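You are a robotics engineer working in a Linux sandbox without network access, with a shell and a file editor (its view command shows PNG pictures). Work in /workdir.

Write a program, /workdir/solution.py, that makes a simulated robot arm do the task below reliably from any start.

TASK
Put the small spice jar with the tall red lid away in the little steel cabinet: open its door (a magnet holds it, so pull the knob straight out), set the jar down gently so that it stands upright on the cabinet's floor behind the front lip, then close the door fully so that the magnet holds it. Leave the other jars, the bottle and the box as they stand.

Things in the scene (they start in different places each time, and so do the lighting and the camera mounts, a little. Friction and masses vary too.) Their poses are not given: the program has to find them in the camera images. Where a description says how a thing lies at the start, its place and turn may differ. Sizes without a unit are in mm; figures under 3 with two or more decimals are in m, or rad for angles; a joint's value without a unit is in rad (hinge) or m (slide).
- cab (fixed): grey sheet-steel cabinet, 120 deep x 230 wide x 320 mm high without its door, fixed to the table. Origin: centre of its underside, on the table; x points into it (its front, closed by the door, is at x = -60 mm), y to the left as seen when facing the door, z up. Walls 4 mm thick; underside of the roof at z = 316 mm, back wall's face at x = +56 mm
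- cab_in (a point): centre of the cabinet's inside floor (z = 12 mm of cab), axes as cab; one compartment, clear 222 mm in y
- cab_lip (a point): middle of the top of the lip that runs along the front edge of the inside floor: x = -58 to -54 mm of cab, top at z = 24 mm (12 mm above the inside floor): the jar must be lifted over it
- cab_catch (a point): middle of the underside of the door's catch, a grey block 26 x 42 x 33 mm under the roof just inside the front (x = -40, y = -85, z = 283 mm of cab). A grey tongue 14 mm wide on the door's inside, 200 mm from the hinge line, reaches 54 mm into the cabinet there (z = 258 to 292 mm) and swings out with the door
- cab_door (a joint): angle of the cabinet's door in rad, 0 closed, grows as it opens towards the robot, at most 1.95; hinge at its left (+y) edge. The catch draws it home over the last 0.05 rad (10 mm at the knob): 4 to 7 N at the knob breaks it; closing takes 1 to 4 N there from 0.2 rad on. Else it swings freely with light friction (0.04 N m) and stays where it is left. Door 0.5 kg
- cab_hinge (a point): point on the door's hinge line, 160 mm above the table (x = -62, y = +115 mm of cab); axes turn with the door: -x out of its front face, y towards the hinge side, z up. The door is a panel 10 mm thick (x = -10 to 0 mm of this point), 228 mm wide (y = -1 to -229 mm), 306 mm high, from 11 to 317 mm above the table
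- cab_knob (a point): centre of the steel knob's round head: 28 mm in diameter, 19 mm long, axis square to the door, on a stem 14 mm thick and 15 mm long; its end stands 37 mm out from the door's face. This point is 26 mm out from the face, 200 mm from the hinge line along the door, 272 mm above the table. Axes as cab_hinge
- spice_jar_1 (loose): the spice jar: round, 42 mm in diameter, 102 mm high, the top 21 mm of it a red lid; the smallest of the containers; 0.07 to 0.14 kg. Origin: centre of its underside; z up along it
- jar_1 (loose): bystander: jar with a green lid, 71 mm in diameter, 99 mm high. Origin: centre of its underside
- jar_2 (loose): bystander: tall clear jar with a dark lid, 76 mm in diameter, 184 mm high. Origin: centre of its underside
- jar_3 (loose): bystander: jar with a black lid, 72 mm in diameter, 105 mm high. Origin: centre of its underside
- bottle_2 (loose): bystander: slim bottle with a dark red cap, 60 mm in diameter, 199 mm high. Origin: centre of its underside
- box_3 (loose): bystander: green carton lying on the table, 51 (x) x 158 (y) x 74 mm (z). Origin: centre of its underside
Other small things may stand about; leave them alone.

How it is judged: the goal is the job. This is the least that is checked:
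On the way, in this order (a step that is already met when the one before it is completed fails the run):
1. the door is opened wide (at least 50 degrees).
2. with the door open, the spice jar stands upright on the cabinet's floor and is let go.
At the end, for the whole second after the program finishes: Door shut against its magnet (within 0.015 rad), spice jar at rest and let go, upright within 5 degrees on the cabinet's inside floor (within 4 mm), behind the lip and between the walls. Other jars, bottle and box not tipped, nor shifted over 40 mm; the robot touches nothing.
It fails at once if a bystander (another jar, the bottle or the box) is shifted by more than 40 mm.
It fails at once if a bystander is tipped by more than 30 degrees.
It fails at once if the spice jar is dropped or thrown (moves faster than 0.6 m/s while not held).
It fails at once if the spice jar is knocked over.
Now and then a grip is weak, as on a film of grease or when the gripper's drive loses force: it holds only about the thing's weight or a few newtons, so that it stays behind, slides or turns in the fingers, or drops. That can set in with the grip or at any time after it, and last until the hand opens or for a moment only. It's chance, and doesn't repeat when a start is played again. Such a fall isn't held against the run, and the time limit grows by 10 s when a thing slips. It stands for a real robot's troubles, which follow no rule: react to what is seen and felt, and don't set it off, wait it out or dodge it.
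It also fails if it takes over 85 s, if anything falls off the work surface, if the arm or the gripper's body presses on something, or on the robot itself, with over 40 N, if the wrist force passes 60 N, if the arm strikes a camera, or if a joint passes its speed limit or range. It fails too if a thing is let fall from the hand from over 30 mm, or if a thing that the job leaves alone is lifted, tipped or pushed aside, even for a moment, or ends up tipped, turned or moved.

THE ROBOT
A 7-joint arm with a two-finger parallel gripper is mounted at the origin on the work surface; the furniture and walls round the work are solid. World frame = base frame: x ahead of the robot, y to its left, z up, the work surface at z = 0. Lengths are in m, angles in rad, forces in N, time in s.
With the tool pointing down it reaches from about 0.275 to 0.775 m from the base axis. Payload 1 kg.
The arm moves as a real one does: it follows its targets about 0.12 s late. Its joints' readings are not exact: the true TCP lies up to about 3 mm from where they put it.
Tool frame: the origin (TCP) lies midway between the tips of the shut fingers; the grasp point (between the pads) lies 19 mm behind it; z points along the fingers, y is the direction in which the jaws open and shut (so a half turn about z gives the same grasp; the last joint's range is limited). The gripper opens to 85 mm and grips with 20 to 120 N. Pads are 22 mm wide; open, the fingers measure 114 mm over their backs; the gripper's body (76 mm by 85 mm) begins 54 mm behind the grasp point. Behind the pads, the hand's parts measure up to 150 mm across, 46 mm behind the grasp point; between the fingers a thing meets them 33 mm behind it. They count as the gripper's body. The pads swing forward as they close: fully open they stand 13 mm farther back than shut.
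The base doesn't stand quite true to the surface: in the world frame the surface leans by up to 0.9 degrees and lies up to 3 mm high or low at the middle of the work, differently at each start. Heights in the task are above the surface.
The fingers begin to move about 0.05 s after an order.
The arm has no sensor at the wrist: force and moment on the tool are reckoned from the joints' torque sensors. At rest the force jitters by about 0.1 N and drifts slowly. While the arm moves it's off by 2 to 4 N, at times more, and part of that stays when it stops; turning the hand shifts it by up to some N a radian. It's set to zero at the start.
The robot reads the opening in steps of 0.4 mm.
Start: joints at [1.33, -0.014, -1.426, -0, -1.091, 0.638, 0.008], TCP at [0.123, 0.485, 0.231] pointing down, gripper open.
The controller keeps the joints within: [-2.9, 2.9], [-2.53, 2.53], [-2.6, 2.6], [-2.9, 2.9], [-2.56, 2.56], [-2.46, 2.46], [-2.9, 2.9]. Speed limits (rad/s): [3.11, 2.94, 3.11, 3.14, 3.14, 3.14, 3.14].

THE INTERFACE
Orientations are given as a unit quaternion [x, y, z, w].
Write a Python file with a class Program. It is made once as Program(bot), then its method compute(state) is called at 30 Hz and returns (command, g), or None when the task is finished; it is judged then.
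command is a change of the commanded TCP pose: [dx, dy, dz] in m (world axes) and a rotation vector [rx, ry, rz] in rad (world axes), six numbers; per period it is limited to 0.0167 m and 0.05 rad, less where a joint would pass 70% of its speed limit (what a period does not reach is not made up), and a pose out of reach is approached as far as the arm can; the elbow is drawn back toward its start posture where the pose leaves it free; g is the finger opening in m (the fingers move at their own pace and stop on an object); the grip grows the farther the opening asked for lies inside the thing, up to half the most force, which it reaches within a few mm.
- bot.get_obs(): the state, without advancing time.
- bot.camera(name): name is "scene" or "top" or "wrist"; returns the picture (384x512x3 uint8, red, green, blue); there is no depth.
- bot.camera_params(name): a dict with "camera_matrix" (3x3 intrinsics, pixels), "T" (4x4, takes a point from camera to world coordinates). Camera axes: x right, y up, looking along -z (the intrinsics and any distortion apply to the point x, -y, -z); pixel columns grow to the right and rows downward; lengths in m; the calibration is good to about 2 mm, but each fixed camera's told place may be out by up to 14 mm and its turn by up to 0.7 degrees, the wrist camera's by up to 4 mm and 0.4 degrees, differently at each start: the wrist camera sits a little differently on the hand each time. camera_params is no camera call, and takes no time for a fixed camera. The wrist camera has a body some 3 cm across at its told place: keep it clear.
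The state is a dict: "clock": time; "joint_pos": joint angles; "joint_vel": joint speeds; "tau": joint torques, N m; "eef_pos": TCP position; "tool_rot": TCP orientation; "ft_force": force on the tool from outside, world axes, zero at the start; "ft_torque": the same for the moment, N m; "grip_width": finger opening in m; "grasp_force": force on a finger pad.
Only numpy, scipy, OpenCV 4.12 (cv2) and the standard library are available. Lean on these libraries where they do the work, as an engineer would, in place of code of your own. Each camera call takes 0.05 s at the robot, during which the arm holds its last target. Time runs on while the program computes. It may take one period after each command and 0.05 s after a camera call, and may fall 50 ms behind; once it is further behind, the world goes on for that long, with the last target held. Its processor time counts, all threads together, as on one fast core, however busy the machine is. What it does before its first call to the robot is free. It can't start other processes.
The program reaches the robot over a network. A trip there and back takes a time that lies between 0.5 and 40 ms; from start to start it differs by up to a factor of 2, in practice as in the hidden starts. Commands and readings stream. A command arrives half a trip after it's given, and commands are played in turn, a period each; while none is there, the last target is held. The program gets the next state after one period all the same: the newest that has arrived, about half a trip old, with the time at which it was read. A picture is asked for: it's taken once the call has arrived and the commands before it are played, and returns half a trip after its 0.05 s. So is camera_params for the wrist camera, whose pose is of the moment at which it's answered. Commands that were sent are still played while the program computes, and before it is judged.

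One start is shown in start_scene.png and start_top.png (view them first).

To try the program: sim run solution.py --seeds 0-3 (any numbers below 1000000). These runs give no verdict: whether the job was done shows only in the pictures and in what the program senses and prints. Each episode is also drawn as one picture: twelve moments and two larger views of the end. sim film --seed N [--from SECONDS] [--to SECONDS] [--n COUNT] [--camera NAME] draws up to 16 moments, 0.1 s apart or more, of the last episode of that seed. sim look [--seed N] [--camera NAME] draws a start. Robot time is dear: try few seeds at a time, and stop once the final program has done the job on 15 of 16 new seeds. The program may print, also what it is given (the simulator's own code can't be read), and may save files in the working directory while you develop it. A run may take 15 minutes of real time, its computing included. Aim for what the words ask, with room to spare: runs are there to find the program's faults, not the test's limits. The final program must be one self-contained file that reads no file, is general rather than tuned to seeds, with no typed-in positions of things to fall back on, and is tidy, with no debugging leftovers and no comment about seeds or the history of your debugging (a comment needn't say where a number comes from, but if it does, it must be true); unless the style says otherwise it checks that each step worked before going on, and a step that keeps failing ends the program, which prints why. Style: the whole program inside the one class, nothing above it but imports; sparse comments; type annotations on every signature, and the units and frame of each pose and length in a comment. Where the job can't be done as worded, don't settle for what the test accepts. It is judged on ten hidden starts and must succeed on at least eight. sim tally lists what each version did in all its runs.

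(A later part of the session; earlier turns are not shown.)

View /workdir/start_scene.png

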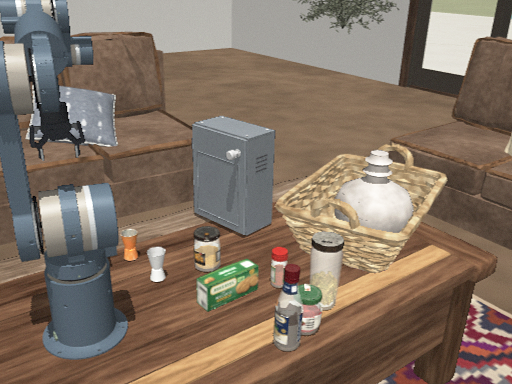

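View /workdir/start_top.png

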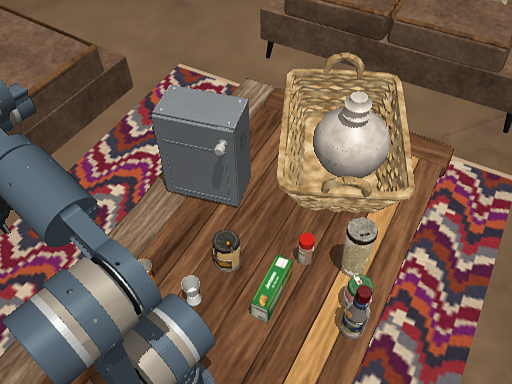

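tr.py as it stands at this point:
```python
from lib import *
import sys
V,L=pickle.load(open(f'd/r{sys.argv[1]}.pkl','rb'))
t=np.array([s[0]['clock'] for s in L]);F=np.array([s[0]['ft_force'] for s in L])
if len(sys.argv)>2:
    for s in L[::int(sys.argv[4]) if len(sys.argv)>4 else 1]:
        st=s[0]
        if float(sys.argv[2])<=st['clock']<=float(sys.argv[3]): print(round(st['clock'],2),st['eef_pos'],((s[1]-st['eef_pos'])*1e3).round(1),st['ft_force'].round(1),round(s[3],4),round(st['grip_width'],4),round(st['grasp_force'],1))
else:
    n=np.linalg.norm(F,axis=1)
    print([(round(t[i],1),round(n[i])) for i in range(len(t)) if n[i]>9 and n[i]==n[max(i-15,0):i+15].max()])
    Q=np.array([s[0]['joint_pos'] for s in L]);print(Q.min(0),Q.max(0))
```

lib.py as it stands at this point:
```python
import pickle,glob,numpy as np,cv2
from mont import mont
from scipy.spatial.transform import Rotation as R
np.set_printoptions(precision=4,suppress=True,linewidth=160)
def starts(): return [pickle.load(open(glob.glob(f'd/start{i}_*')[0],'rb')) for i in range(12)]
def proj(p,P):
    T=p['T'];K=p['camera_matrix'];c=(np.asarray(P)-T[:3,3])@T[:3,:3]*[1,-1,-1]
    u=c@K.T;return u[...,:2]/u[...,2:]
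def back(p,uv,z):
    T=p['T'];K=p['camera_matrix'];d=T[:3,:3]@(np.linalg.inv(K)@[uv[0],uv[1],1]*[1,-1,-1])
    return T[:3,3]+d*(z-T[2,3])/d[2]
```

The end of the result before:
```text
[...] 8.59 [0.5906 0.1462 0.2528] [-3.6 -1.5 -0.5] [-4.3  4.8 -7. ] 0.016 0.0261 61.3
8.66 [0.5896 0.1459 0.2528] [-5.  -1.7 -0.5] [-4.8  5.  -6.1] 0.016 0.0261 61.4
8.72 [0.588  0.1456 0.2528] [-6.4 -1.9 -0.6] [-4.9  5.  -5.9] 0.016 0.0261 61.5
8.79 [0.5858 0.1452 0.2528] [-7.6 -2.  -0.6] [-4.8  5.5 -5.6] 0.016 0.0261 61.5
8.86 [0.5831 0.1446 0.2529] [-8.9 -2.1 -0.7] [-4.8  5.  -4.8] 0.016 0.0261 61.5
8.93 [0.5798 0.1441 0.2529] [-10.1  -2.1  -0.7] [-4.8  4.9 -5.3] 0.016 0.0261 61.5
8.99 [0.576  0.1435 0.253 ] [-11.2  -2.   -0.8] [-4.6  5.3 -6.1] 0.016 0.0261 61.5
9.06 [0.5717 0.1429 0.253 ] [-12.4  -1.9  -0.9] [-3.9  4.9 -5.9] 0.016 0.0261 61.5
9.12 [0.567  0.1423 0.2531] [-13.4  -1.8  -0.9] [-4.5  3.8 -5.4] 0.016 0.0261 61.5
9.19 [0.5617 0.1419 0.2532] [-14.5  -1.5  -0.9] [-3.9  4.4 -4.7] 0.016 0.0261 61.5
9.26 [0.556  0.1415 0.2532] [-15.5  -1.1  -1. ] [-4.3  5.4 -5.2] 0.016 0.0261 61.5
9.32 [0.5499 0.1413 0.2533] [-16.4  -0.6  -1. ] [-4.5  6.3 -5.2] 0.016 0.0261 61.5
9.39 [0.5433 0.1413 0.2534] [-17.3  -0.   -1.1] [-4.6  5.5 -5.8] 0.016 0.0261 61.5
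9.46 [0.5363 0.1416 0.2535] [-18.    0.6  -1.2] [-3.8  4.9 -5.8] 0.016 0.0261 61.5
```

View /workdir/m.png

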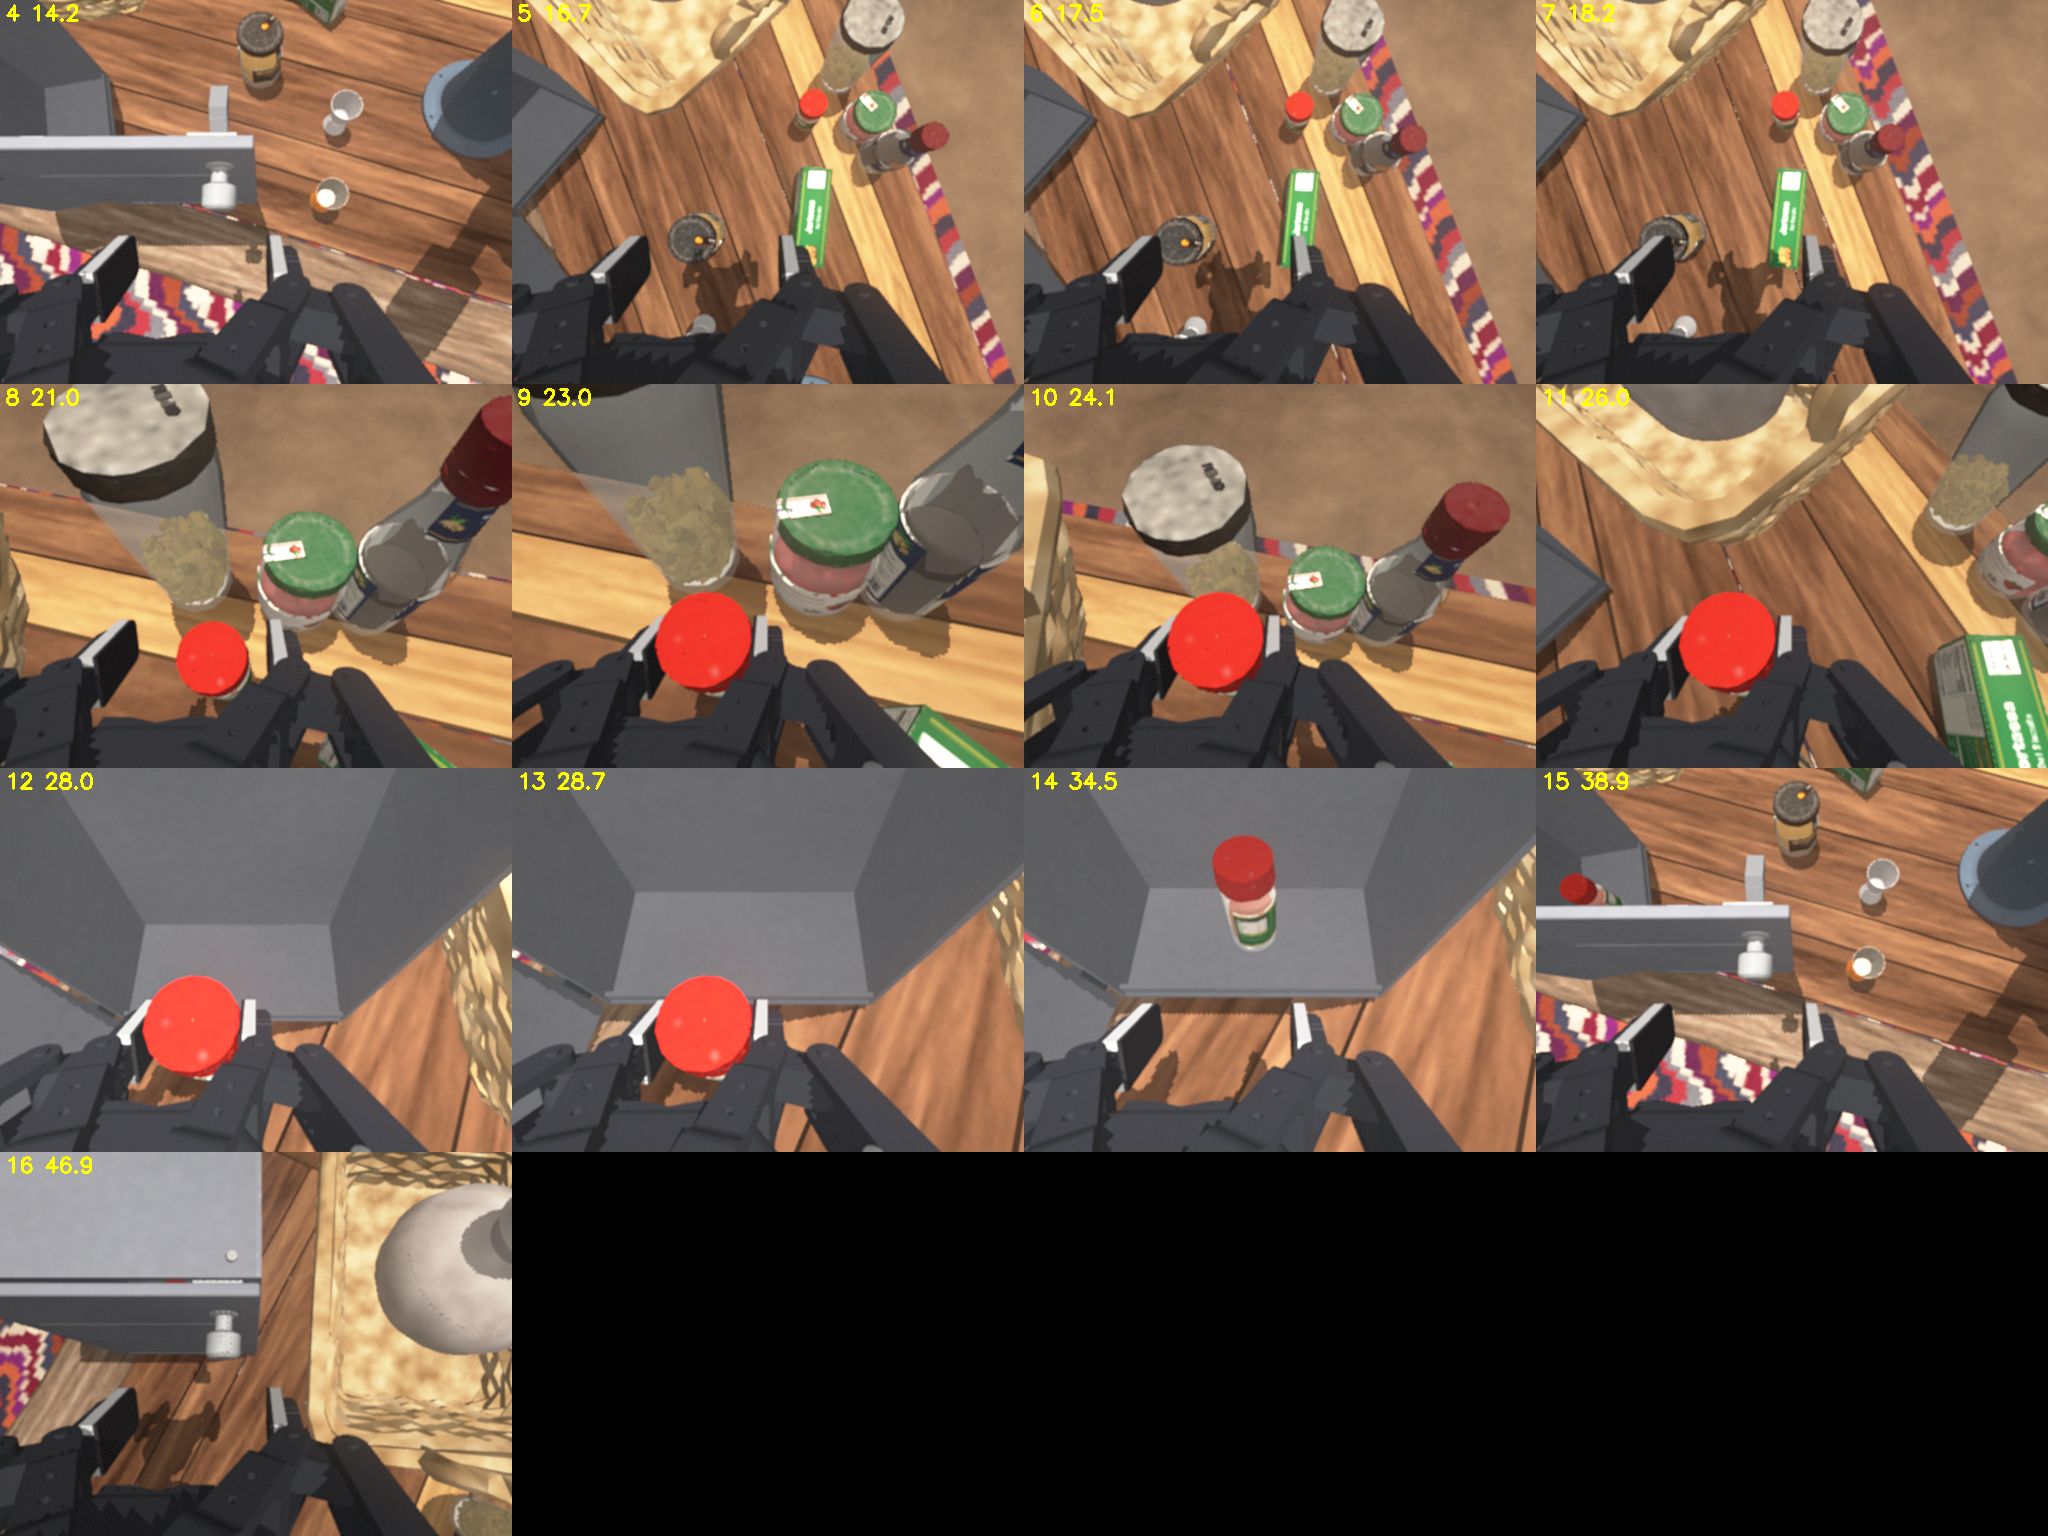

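```bash
cd /workdir; python3 tr.py 3574 29.8 33.4 2; echo; python3 tr.py 3574 43.9 45.8 2; echo; python3 tr.py 3574 22 23.6 2; cat > a.py <<'E'
from lib import *
V,L=pickle.load(open('d/r3574.pkl','rb'))
for i,u,v in((14,220,85),(14,225,115),(12,190,250),(8,215,270),(8,485,70),(10,455,125),(10,440,150),(6,387,138),(6,275,103),(14,228,138),(15,42,117)):print(i,V[i]['image'][v-1:v+2,u-1:u+2].mean((0,1)).round())
E
python3 a.py; sim film --seed 1 --from 27 --to 36 --n 6 --camera top
```

```text
29.8 [0.6263 0.2598 0.109 ] [16.   8.8 -0.6] [-5.8 -1.8 -5. ] 0.03 0.04 60.4
29.87 [0.6339 0.2639 0.1089] [14.2  7.8 -0.5] [-4.9 -1.6 -4.4] 0.03 0.04 60.4
29.93 [0.6409 0.2677 0.1088] [12.   6.6 -0.5] [-5.4 -1.3 -4.4] 0.03 0.04 60.4
30.0 [0.647  0.271  0.1087] [ 9.4  5.2 -0.4] [-5.4 -1.2 -4.3] 0.03 0.04 60.4
30.07 [0.652  0.2736 0.1086] [ 6.6  3.7 -0.3] [-6.2 -1.5 -3.7] 0.03 0.04 60.4
30.13 [0.6558 0.2757 0.1085] [ 3.5  2.1 -0.2] [-5.9 -1.2 -3.9] 0.03 0.04 60.4
30.2 [0.6582 0.2771 0.1086] [ 1.1  0.7 -0.3] [-5.7 -0.8 -4.3] 0.03 0.04 60.4
30.27 [0.6592 0.2778 0.1087] [ 0.1 -0.  -0.4] [-5.5 -0.5 -4.4] 0.03 0.04 60.4
30.33 [0.6593 0.2779 0.1087] [ 0.1 -0.2 -0.4] [-6.  -0.6 -4.3] 0.03 0.04 60.4
30.4 [0.6592 0.2779 0.1086] [ 0.1 -0.2 -0.3] [-5.8 -0.5 -4.4] 0.03 0.04 60.4
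30.47 [0.6592 0.2779 0.1087] [ 0.1 -0.2 -0.4] [-5.7 -0.4 -4.4] 0.03 0.04 60.4
30.53 [0.6593 0.278  0.1087] [ 0.1 -0.2 -1.2] [-5.8 -0.4 -4.4] 0.03 0.04 60.4
30.6 [0.6593 0.278  0.1088] [-0.  -0.2 -2.6] [-5.7 -0.3 -4.5] 0.03 0.04 60.4
30.67 [0.6596 0.2781 0.1089] [-0.3 -0.3 -4.7] [-5.8 -0.3 -4.4] 0.03 0.04 60.4
30.73 [0.6599 0.2781 0.1087] [-0.6 -0.3 -6.7] [-5.7 -0.1 -4.3] 0.03 0.04 60.4
30.8 [0.6601 0.278  0.1075] [-0.8 -0.3 -8. ] [-5.4 -0.4 -4. ] 0.03 0.04 60.4
30.87 [0.6608 0.278  0.1059] [-1.4 -0.2 -9.1] [-5.3 -0.6 -4. ] 0.03 0.04 60.4
30.93 [0.6616 0.2781 0.1041] [-2.3 -0.3 -9.7] [-4.8 -0.7 -3.9] 0.03 0.04 60.4
31.0 [0.6611 0.2784 0.1008] [-1.8 -0.6 -8.5] [-4.9 -0.9 -3.8] 0.03 0.04 60.4
31.07 [0.6602 0.2784 0.097 ] [-0.9 -0.6 -6.4] [-5.1 -0.9 -4.5] 0.03 0.04 60.4
31.13 [0.6594 0.2784 0.0938] [-0.1 -0.6 -4.1] [-5.5 -0.9 -4.5] 0.03 0.04 60.4
31.2 [0.6591 0.2785 0.0915] [ 0.2 -0.7 -2.2] [-5.6 -0.7 -4.3] 0.03 0.04 60.4
31.27 [0.659  0.2786 0.0903] [ 0.3 -0.8 -1.8] [-5.6 -1.1 -4.2] 0.03 0.04 60.4
31.33 [0.6591 0.2787 0.0898] [ 0.2 -0.9 -2.1] [-5.7 -1.3 -4.3] 0.03 0.04 60.4
31.4 [0.6594 0.2788 0.0896] [-0.  -1.  -2.7] [-5.6 -1.4 -4.1] 0.03 0.04 60.4
31.47 [0.6594 0.2789 0.0891] [-0.1 -1.1 -3. ] [-5.6 -1.5 -3.9] 0.03 0.04 60.4
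31.53 [0.6593 0.279  0.0882] [-0.  -1.2 -2.9] [-5.8 -1.7 -4.1] 0.03 0.04 60.4
31.6 [0.6592 0.279  0.0872] [ 0.1 -1.2 -2.7] [-6.2 -1.5 -3.9] 0.03 0.04 60.4
31.67 [0.6591 0.279  0.0862] [ 0.2 -1.2 -2.5] [-6.1 -1.3 -4.1] 0.03 0.04 60.4
31.73 [0.659  0.279  0.0853] [ 0.3 -1.2 -2.4] [-6.3 -1.3 -4. ] 0.03 0.04 60.4
31.8 [0.659  0.279  0.0845] [ 0.3 -1.3 -2.4] [-6.5 -1.  -4.3] 0.03 0.04 60.4
31.87 [0.6591 0.2789 0.0837] [ 0.2 -1.1 -2.4] [-6.6 -1.1 -3.9] 0.03 0.04 60.4
31.93 [0.6592 0.2786 0.0829] [ 0.1 -0.8 -2.4] [-6.3 -0.9 -4.2] 0.03 0.04 60.4
32.0 [0.6598 0.2787 0.0827] [-0.4 -0.9 -3. ] [-8.2 -0.1  0.5] 0.03 0.04 60.6
32.07 [0.6602 0.2788 0.0827] [-0.9 -1.  -2.7] [-9.2 -0.3  3.6] 0.03 0.04 60.7
32.13 [0.6606 0.279  0.0827] [-1.4 -1.2 -2.3] [-10.2  -0.5   5.2] 0.03 0.04 60.7
32.2 [0.6606 0.279  0.0827] [-1.5 -1.2 -2. ] [-10.3  -0.6   5. ] 0.03 0.04 60.7
32.27 [0.6606 0.279  0.0827] [-1.6 -1.2 -1.6] [-10.3  -0.6   5.1] 0.03 0.04 60.7
32.33 [0.6606 0.279  0.0827] [-1.6 -1.5 -1.4] [-10.3  -0.6   5.1] 0.0313 0.04 60.7
32.4 [0.6606 0.279  0.0827] [-1.6 -1.8 -1.3] [-10.3  -0.6   5.1] 0.0338 0.04 60.7
32.47 [0.6606 0.2789 0.0827] [-1.6 -1.9 -1.1] [-10.8   0.4   5.1] 0.0364 0.04 60.6
32.53 [0.6607 0.2787 0.0826] [-1.7 -1.9 -0.9] [-10.9   1.1   6.3] 0.0389 0.04 60.6
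32.6 [0.6607 0.2786 0.0826] [-1.7 -2.  -0.6] [-11.1   1.3   6.7] 0.0415 0.04 60.6
32.67 [0.6608 0.2784 0.0826] [-1.7 -2.  -0.4] [-9.   0.6  2.6] 0.044 0.0408 29.8
32.73 [0.6605 0.2777 0.0819] [-1.5 -1.3  0.3] [-7.1 -1.2 -2.8] 0.064 0.0432 0.0
32.8 [0.6602 0.277  0.0811] [-1.2 -0.6  1.1] [-6.8 -0.9 -2.8] 0.064 0.0487 0.0
32.87 [0.66   0.2767 0.0806] [-1.  -0.3  1.5] [-6.6 -1.  -3. ] 0.064 0.0582 0.0
32.93 [0.6598 0.2766 0.0804] [-0.7 -0.2  1.7] [-6.6 -0.9 -2.8] 0.064 0.0638 0.0
33.0 [0.6592 0.2765 0.0802] [-0.2 -0.1  2. ] [-6.7 -1.1 -2.8] 0.064 0.0642 0.0
33.07 [0.6591 0.2766 0.0807] [-0.8 -0.5  1.7] [-6.8 -1.  -2.6] 0.064 0.0642 0.0
33.13 [0.6592 0.2766 0.0815] [-3.  -1.7  1.5] [-6.6 -1.3 -3.2] 0.064 0.0642 0.0
33.2 [0.6587 0.2765 0.0824] [-6.  -3.4  1.5] [-6.4 -1.  -2.6] 0.064 0.0642 0.0
33.27 [0.6567 0.2754 0.0829] [-8.7 -4.8  2.2] [-5.9 -0.9 -2.8] 0.064 0.0642 0.0
33.33 [0.6529 0.2734 0.0832] [-10.7  -5.9   3.5] [-5.6 -1.4 -2.9] 0.064 0.0642 0.0
33.4 [0.6481 0.271  0.0842] [-12.7  -7.    4.3] [-5.4 -1.9 -3.3] 0.064 0.0642 0.0

43.93 [0.5834 0.1986 0.2882] [ 3.1  0.9 -0.2] [-9.6 -4.7 -1. ] 0.004 0.004 2.8
44.0 [0.5834 0.1986 0.2882] [ 4.   1.1 -0.1] [-10.   -6.2  -0.2] 0.004 0.004 3.2
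44.07 [0.5838 0.1987 0.2882] [ 4.4  1.2 -0.2] [-9.3 -6.2 -1. ] 0.004 0.004 2.9
44.13 [0.5846 0.1989 0.2882] [ 4.4  1.3 -0.2] [-8.9 -6.  -0.8] 0.004 0.004 2.7
44.2 [0.5856 0.1992 0.2882] [ 4.3  1.3 -0.2] [-8.6 -5.6 -0.8] 0.004 0.004 2.6
44.27 [0.5865 0.1995 0.2882] [ 4.3  1.3 -0.1] [-8.8 -5.5 -1.3] 0.004 0.004 2.6
44.33 [0.5874 0.1997 0.2881] [ 4.2  1.4 -0.1] [-8.6 -5.6 -1.4] 0.004 0.004 2.6
44.4 [0.5883 0.2    0.2881] [ 4.2  1.4 -0.1] [-9.1 -5.5 -1.1] 0.004 0.004 2.6
44.47 [0.5892 0.2002 0.2881] [ 4.2  1.5 -0.1] [-8.7 -5.6 -0.9] 0.004 0.004 2.6
44.53 [0.5901 0.2005 0.2881] [ 4.2  1.5 -0.1] [-8.5 -6.2 -1.7] 0.004 0.004 2.6
44.6 [0.5909 0.2008 0.2881] [ 4.1  1.6 -0.1] [-8.  -6.1 -2.3] 0.004 0.004 2.4
44.67 [0.5919 0.2012 0.2881] [ 4.   1.5 -0.1] [-6.5 -4.5 -4. ] 0.004 0.004 1.4
44.73 [0.593  0.2021 0.2883] [ 3.8  0.8 -0.3] [-5.6 -2.4 -4.6] 0.004 0.004 0.4
44.8 [0.5945 0.2032 0.2888] [ 3.1  0.1 -0.8] [-4.8 -1.4 -4. ] 0.004 0.004 0.0
44.87 [0.5959 0.2036 0.289 ] [ 2.6 -0.  -1. ] [-5.  -2.1 -3.7] 0.004 0.004 0.0
44.93 [0.5971 0.2038 0.2889] [ 2.2  0.1 -0.9] [-4.8 -2.1 -3.3] 0.004 0.004 0.0
45.0 [0.5981 0.204  0.2888] [ 2.   0.3 -0.8] [-4.6 -2.1 -3.3] 0.004 0.004 0.0
45.07 [0.599  0.2043 0.2886] [ 1.9  0.4 -0.6] [-5.  -1.9 -3.6] 0.004 0.004 0.0
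45.13 [0.5997 0.2045 0.2883] [ 2.2  0.5 -0.4] [-9.9 -5.   0.6] 0.004 0.004 2.9
45.2 [0.5998 0.2045 0.2882] [ 2.9  0.9 -0.2] [-15.7  -7.5   4.4] 0.004 0.004 6.0
45.27 [0.5999 0.2044 0.2882] [1.8 0.3 1.4] [-20.7 -10.2   7. ] 0.004 0.004 8.8
45.33 [0.5999 0.2044 0.2882] [-1.  -1.2  5.9] [-22.2 -10.    6.3] 0.004 0.004 9.6
45.4 [0.5998 0.2042 0.2884] [-4.8 -3.4 12.3] [-13.6  -4.3  -1.8] 0.004 0.004 4.6
45.47 [0.5995 0.2037 0.2894] [-8.9 -5.5 18.6] [-4.2 -1.5 -4.1] 0.004 0.004 0.0
45.53 [0.5972 0.2018 0.2938] [-10.6  -5.9  20.7] [-4.3 -1.4 -4.5] 0.004 0.004 0.0
45.6 [0.5926 0.1992 0.3015] [-8.7 -5.  17.6] [-5.1 -1.9 -3.3] 0.004 0.004 0.0
45.67 [0.5889 0.1969 0.3112] [-6.  -3.2  9.6] [-5.5 -2.  -2.9] 0.004 0.004 0.0
45.73 [0.5863 0.1951 0.3192] [-3.8 -3.3  2.5] [-5.3 -3.2 -2.2] 0.064 0.004 0.0
45.8 [0.5847 0.194  0.3233] [-3.2 -7.5  1.1] [-4.8 -2.5 -2.6] 0.064 0.0087 0.0

22.06 [ 0.5233 -0.206   0.0715] [ 0.  -0.3 -0.4] [-8.2  9.1 -2.7] 0.048 0.0642 0.0
22.12 [ 0.5234 -0.2059  0.0714] [-0.1 -0.3 -0.4] [-8.1  9.  -2.8] 0.048 0.0594 0.0
22.19 [ 0.5234 -0.2059  0.0714] [-0.1 -0.3 -0.4] [-8.1  9.  -2.7] 0.048 0.0495 0.0
22.26 [ 0.5235 -0.2059  0.0714] [-0.2 -0.4 -0.3] [-8.   9.1 -2.6] 0.0469 0.0479 0.0
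22.32 [ 0.5236 -0.2058  0.0714] [-0.3 -0.4 -0.3] [-8.1  9.1 -2.7] 0.0448 0.0475 0.0
22.39 [ 0.5237 -0.2058  0.0714] [-0.4 -0.4 -0.3] [-8.   9.1 -2.4] 0.0427 0.0455 0.1
22.46 [ 0.5237 -0.2058  0.0714] [-0.3 -0.4 -0.3] [-9.2  8.5 -2.1] 0.0406 0.0436 0.2
22.52 [ 0.5237 -0.2058  0.0714] [-0.4 -0.4 -0.3] [-10.1   8.7   1.1] 0.0385 0.0416 13.1
22.59 [ 0.5234 -0.2061  0.0716] [-0.1 -0.1 -0.2] [-10.1   9.9   4.5] 0.0364 0.04 60.4
22.66 [ 0.5234 -0.2061  0.0716] [-0.1 -0.1 -0. ] [-9.3 10.7  2.7] 0.0342 0.04 59.7
22.73 [ 0.5234 -0.2061  0.0716] [-0.1 -0.1  0.2] [-8.7 10.9  2.7] 0.0321 0.04 59.7
22.79 [ 0.5234 -0.2061  0.0716] [-0.1 -0.1  0.4] [-8.4 10.9  2.7] 0.03 0.04 59.7
22.86 [ 0.5233 -0.2062  0.0716] [-0.  -0.1  0.6] [-8.2 11.1  2.8] 0.03 0.04 59.6
22.93 [ 0.5233 -0.2062  0.0716] [-0.  -0.   0.8] [-7.9 11.1  2.7] 0.03 0.04 59.6
23.06 [ 0.5233 -0.2062  0.0716] [ 0.  -0.   2.5] [-7.7 11.3  2.6] 0.03 0.04 59.6
23.12 [ 0.5232 -0.2062  0.0716] [0.1 0.  7. ] [-6.7 11.5  2. ] 0.03 0.04 59.7
23.19 [ 0.5225 -0.2066  0.0718] [ 0.8  0.4 11.8] [-7.6 10.  -3.8] 0.03 0.04 60.3
23.26 [ 0.5213 -0.2074  0.0738] [ 2.   1.2 13.1] [-7.6  9.2 -4.5] 0.03 0.04 60.3
23.32 [ 0.5212 -0.2073  0.0783] [2.1 1.1 9.6] [-8.4  8.9 -4.4] 0.03 0.04 60.4
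23.39 [ 0.5225 -0.207   0.0837] [0.8 0.8 8.1] [-7.8  8.9 -3.8] 0.03 0.04 60.4
23.46 [ 0.5236 -0.2068  0.0877] [-0.3  0.6 11.5] [-7.3  9.2 -4.1] 0.03 0.04 60.4
23.52 [ 0.5231 -0.2068  0.0913] [ 0.2  0.6 18.2] [-7.5  9.6 -4.8] 0.03 0.04 60.4
23.59 [ 0.5221 -0.2069  0.0971] [ 1.3  0.7 24.6] [-7.7  9.8 -5.2] 0.03 0.04 60.4
14 [191.  56.  51.]
14 [164.  55.  50.]
12 [255.  92.  69.]
8 [246.  62.  47.]
8 [62. 20. 20.]
10 [142.  63.  60.]
10 [70. 30. 27.]
6 [166.  81.  77.]
6 [251.  79.  57.]
14 [224. 167. 146.]
15 [165.  40.  32.]
picture: /workdir/pics/part_0_1.png
```

View /workdir/pics/part_0_1.png

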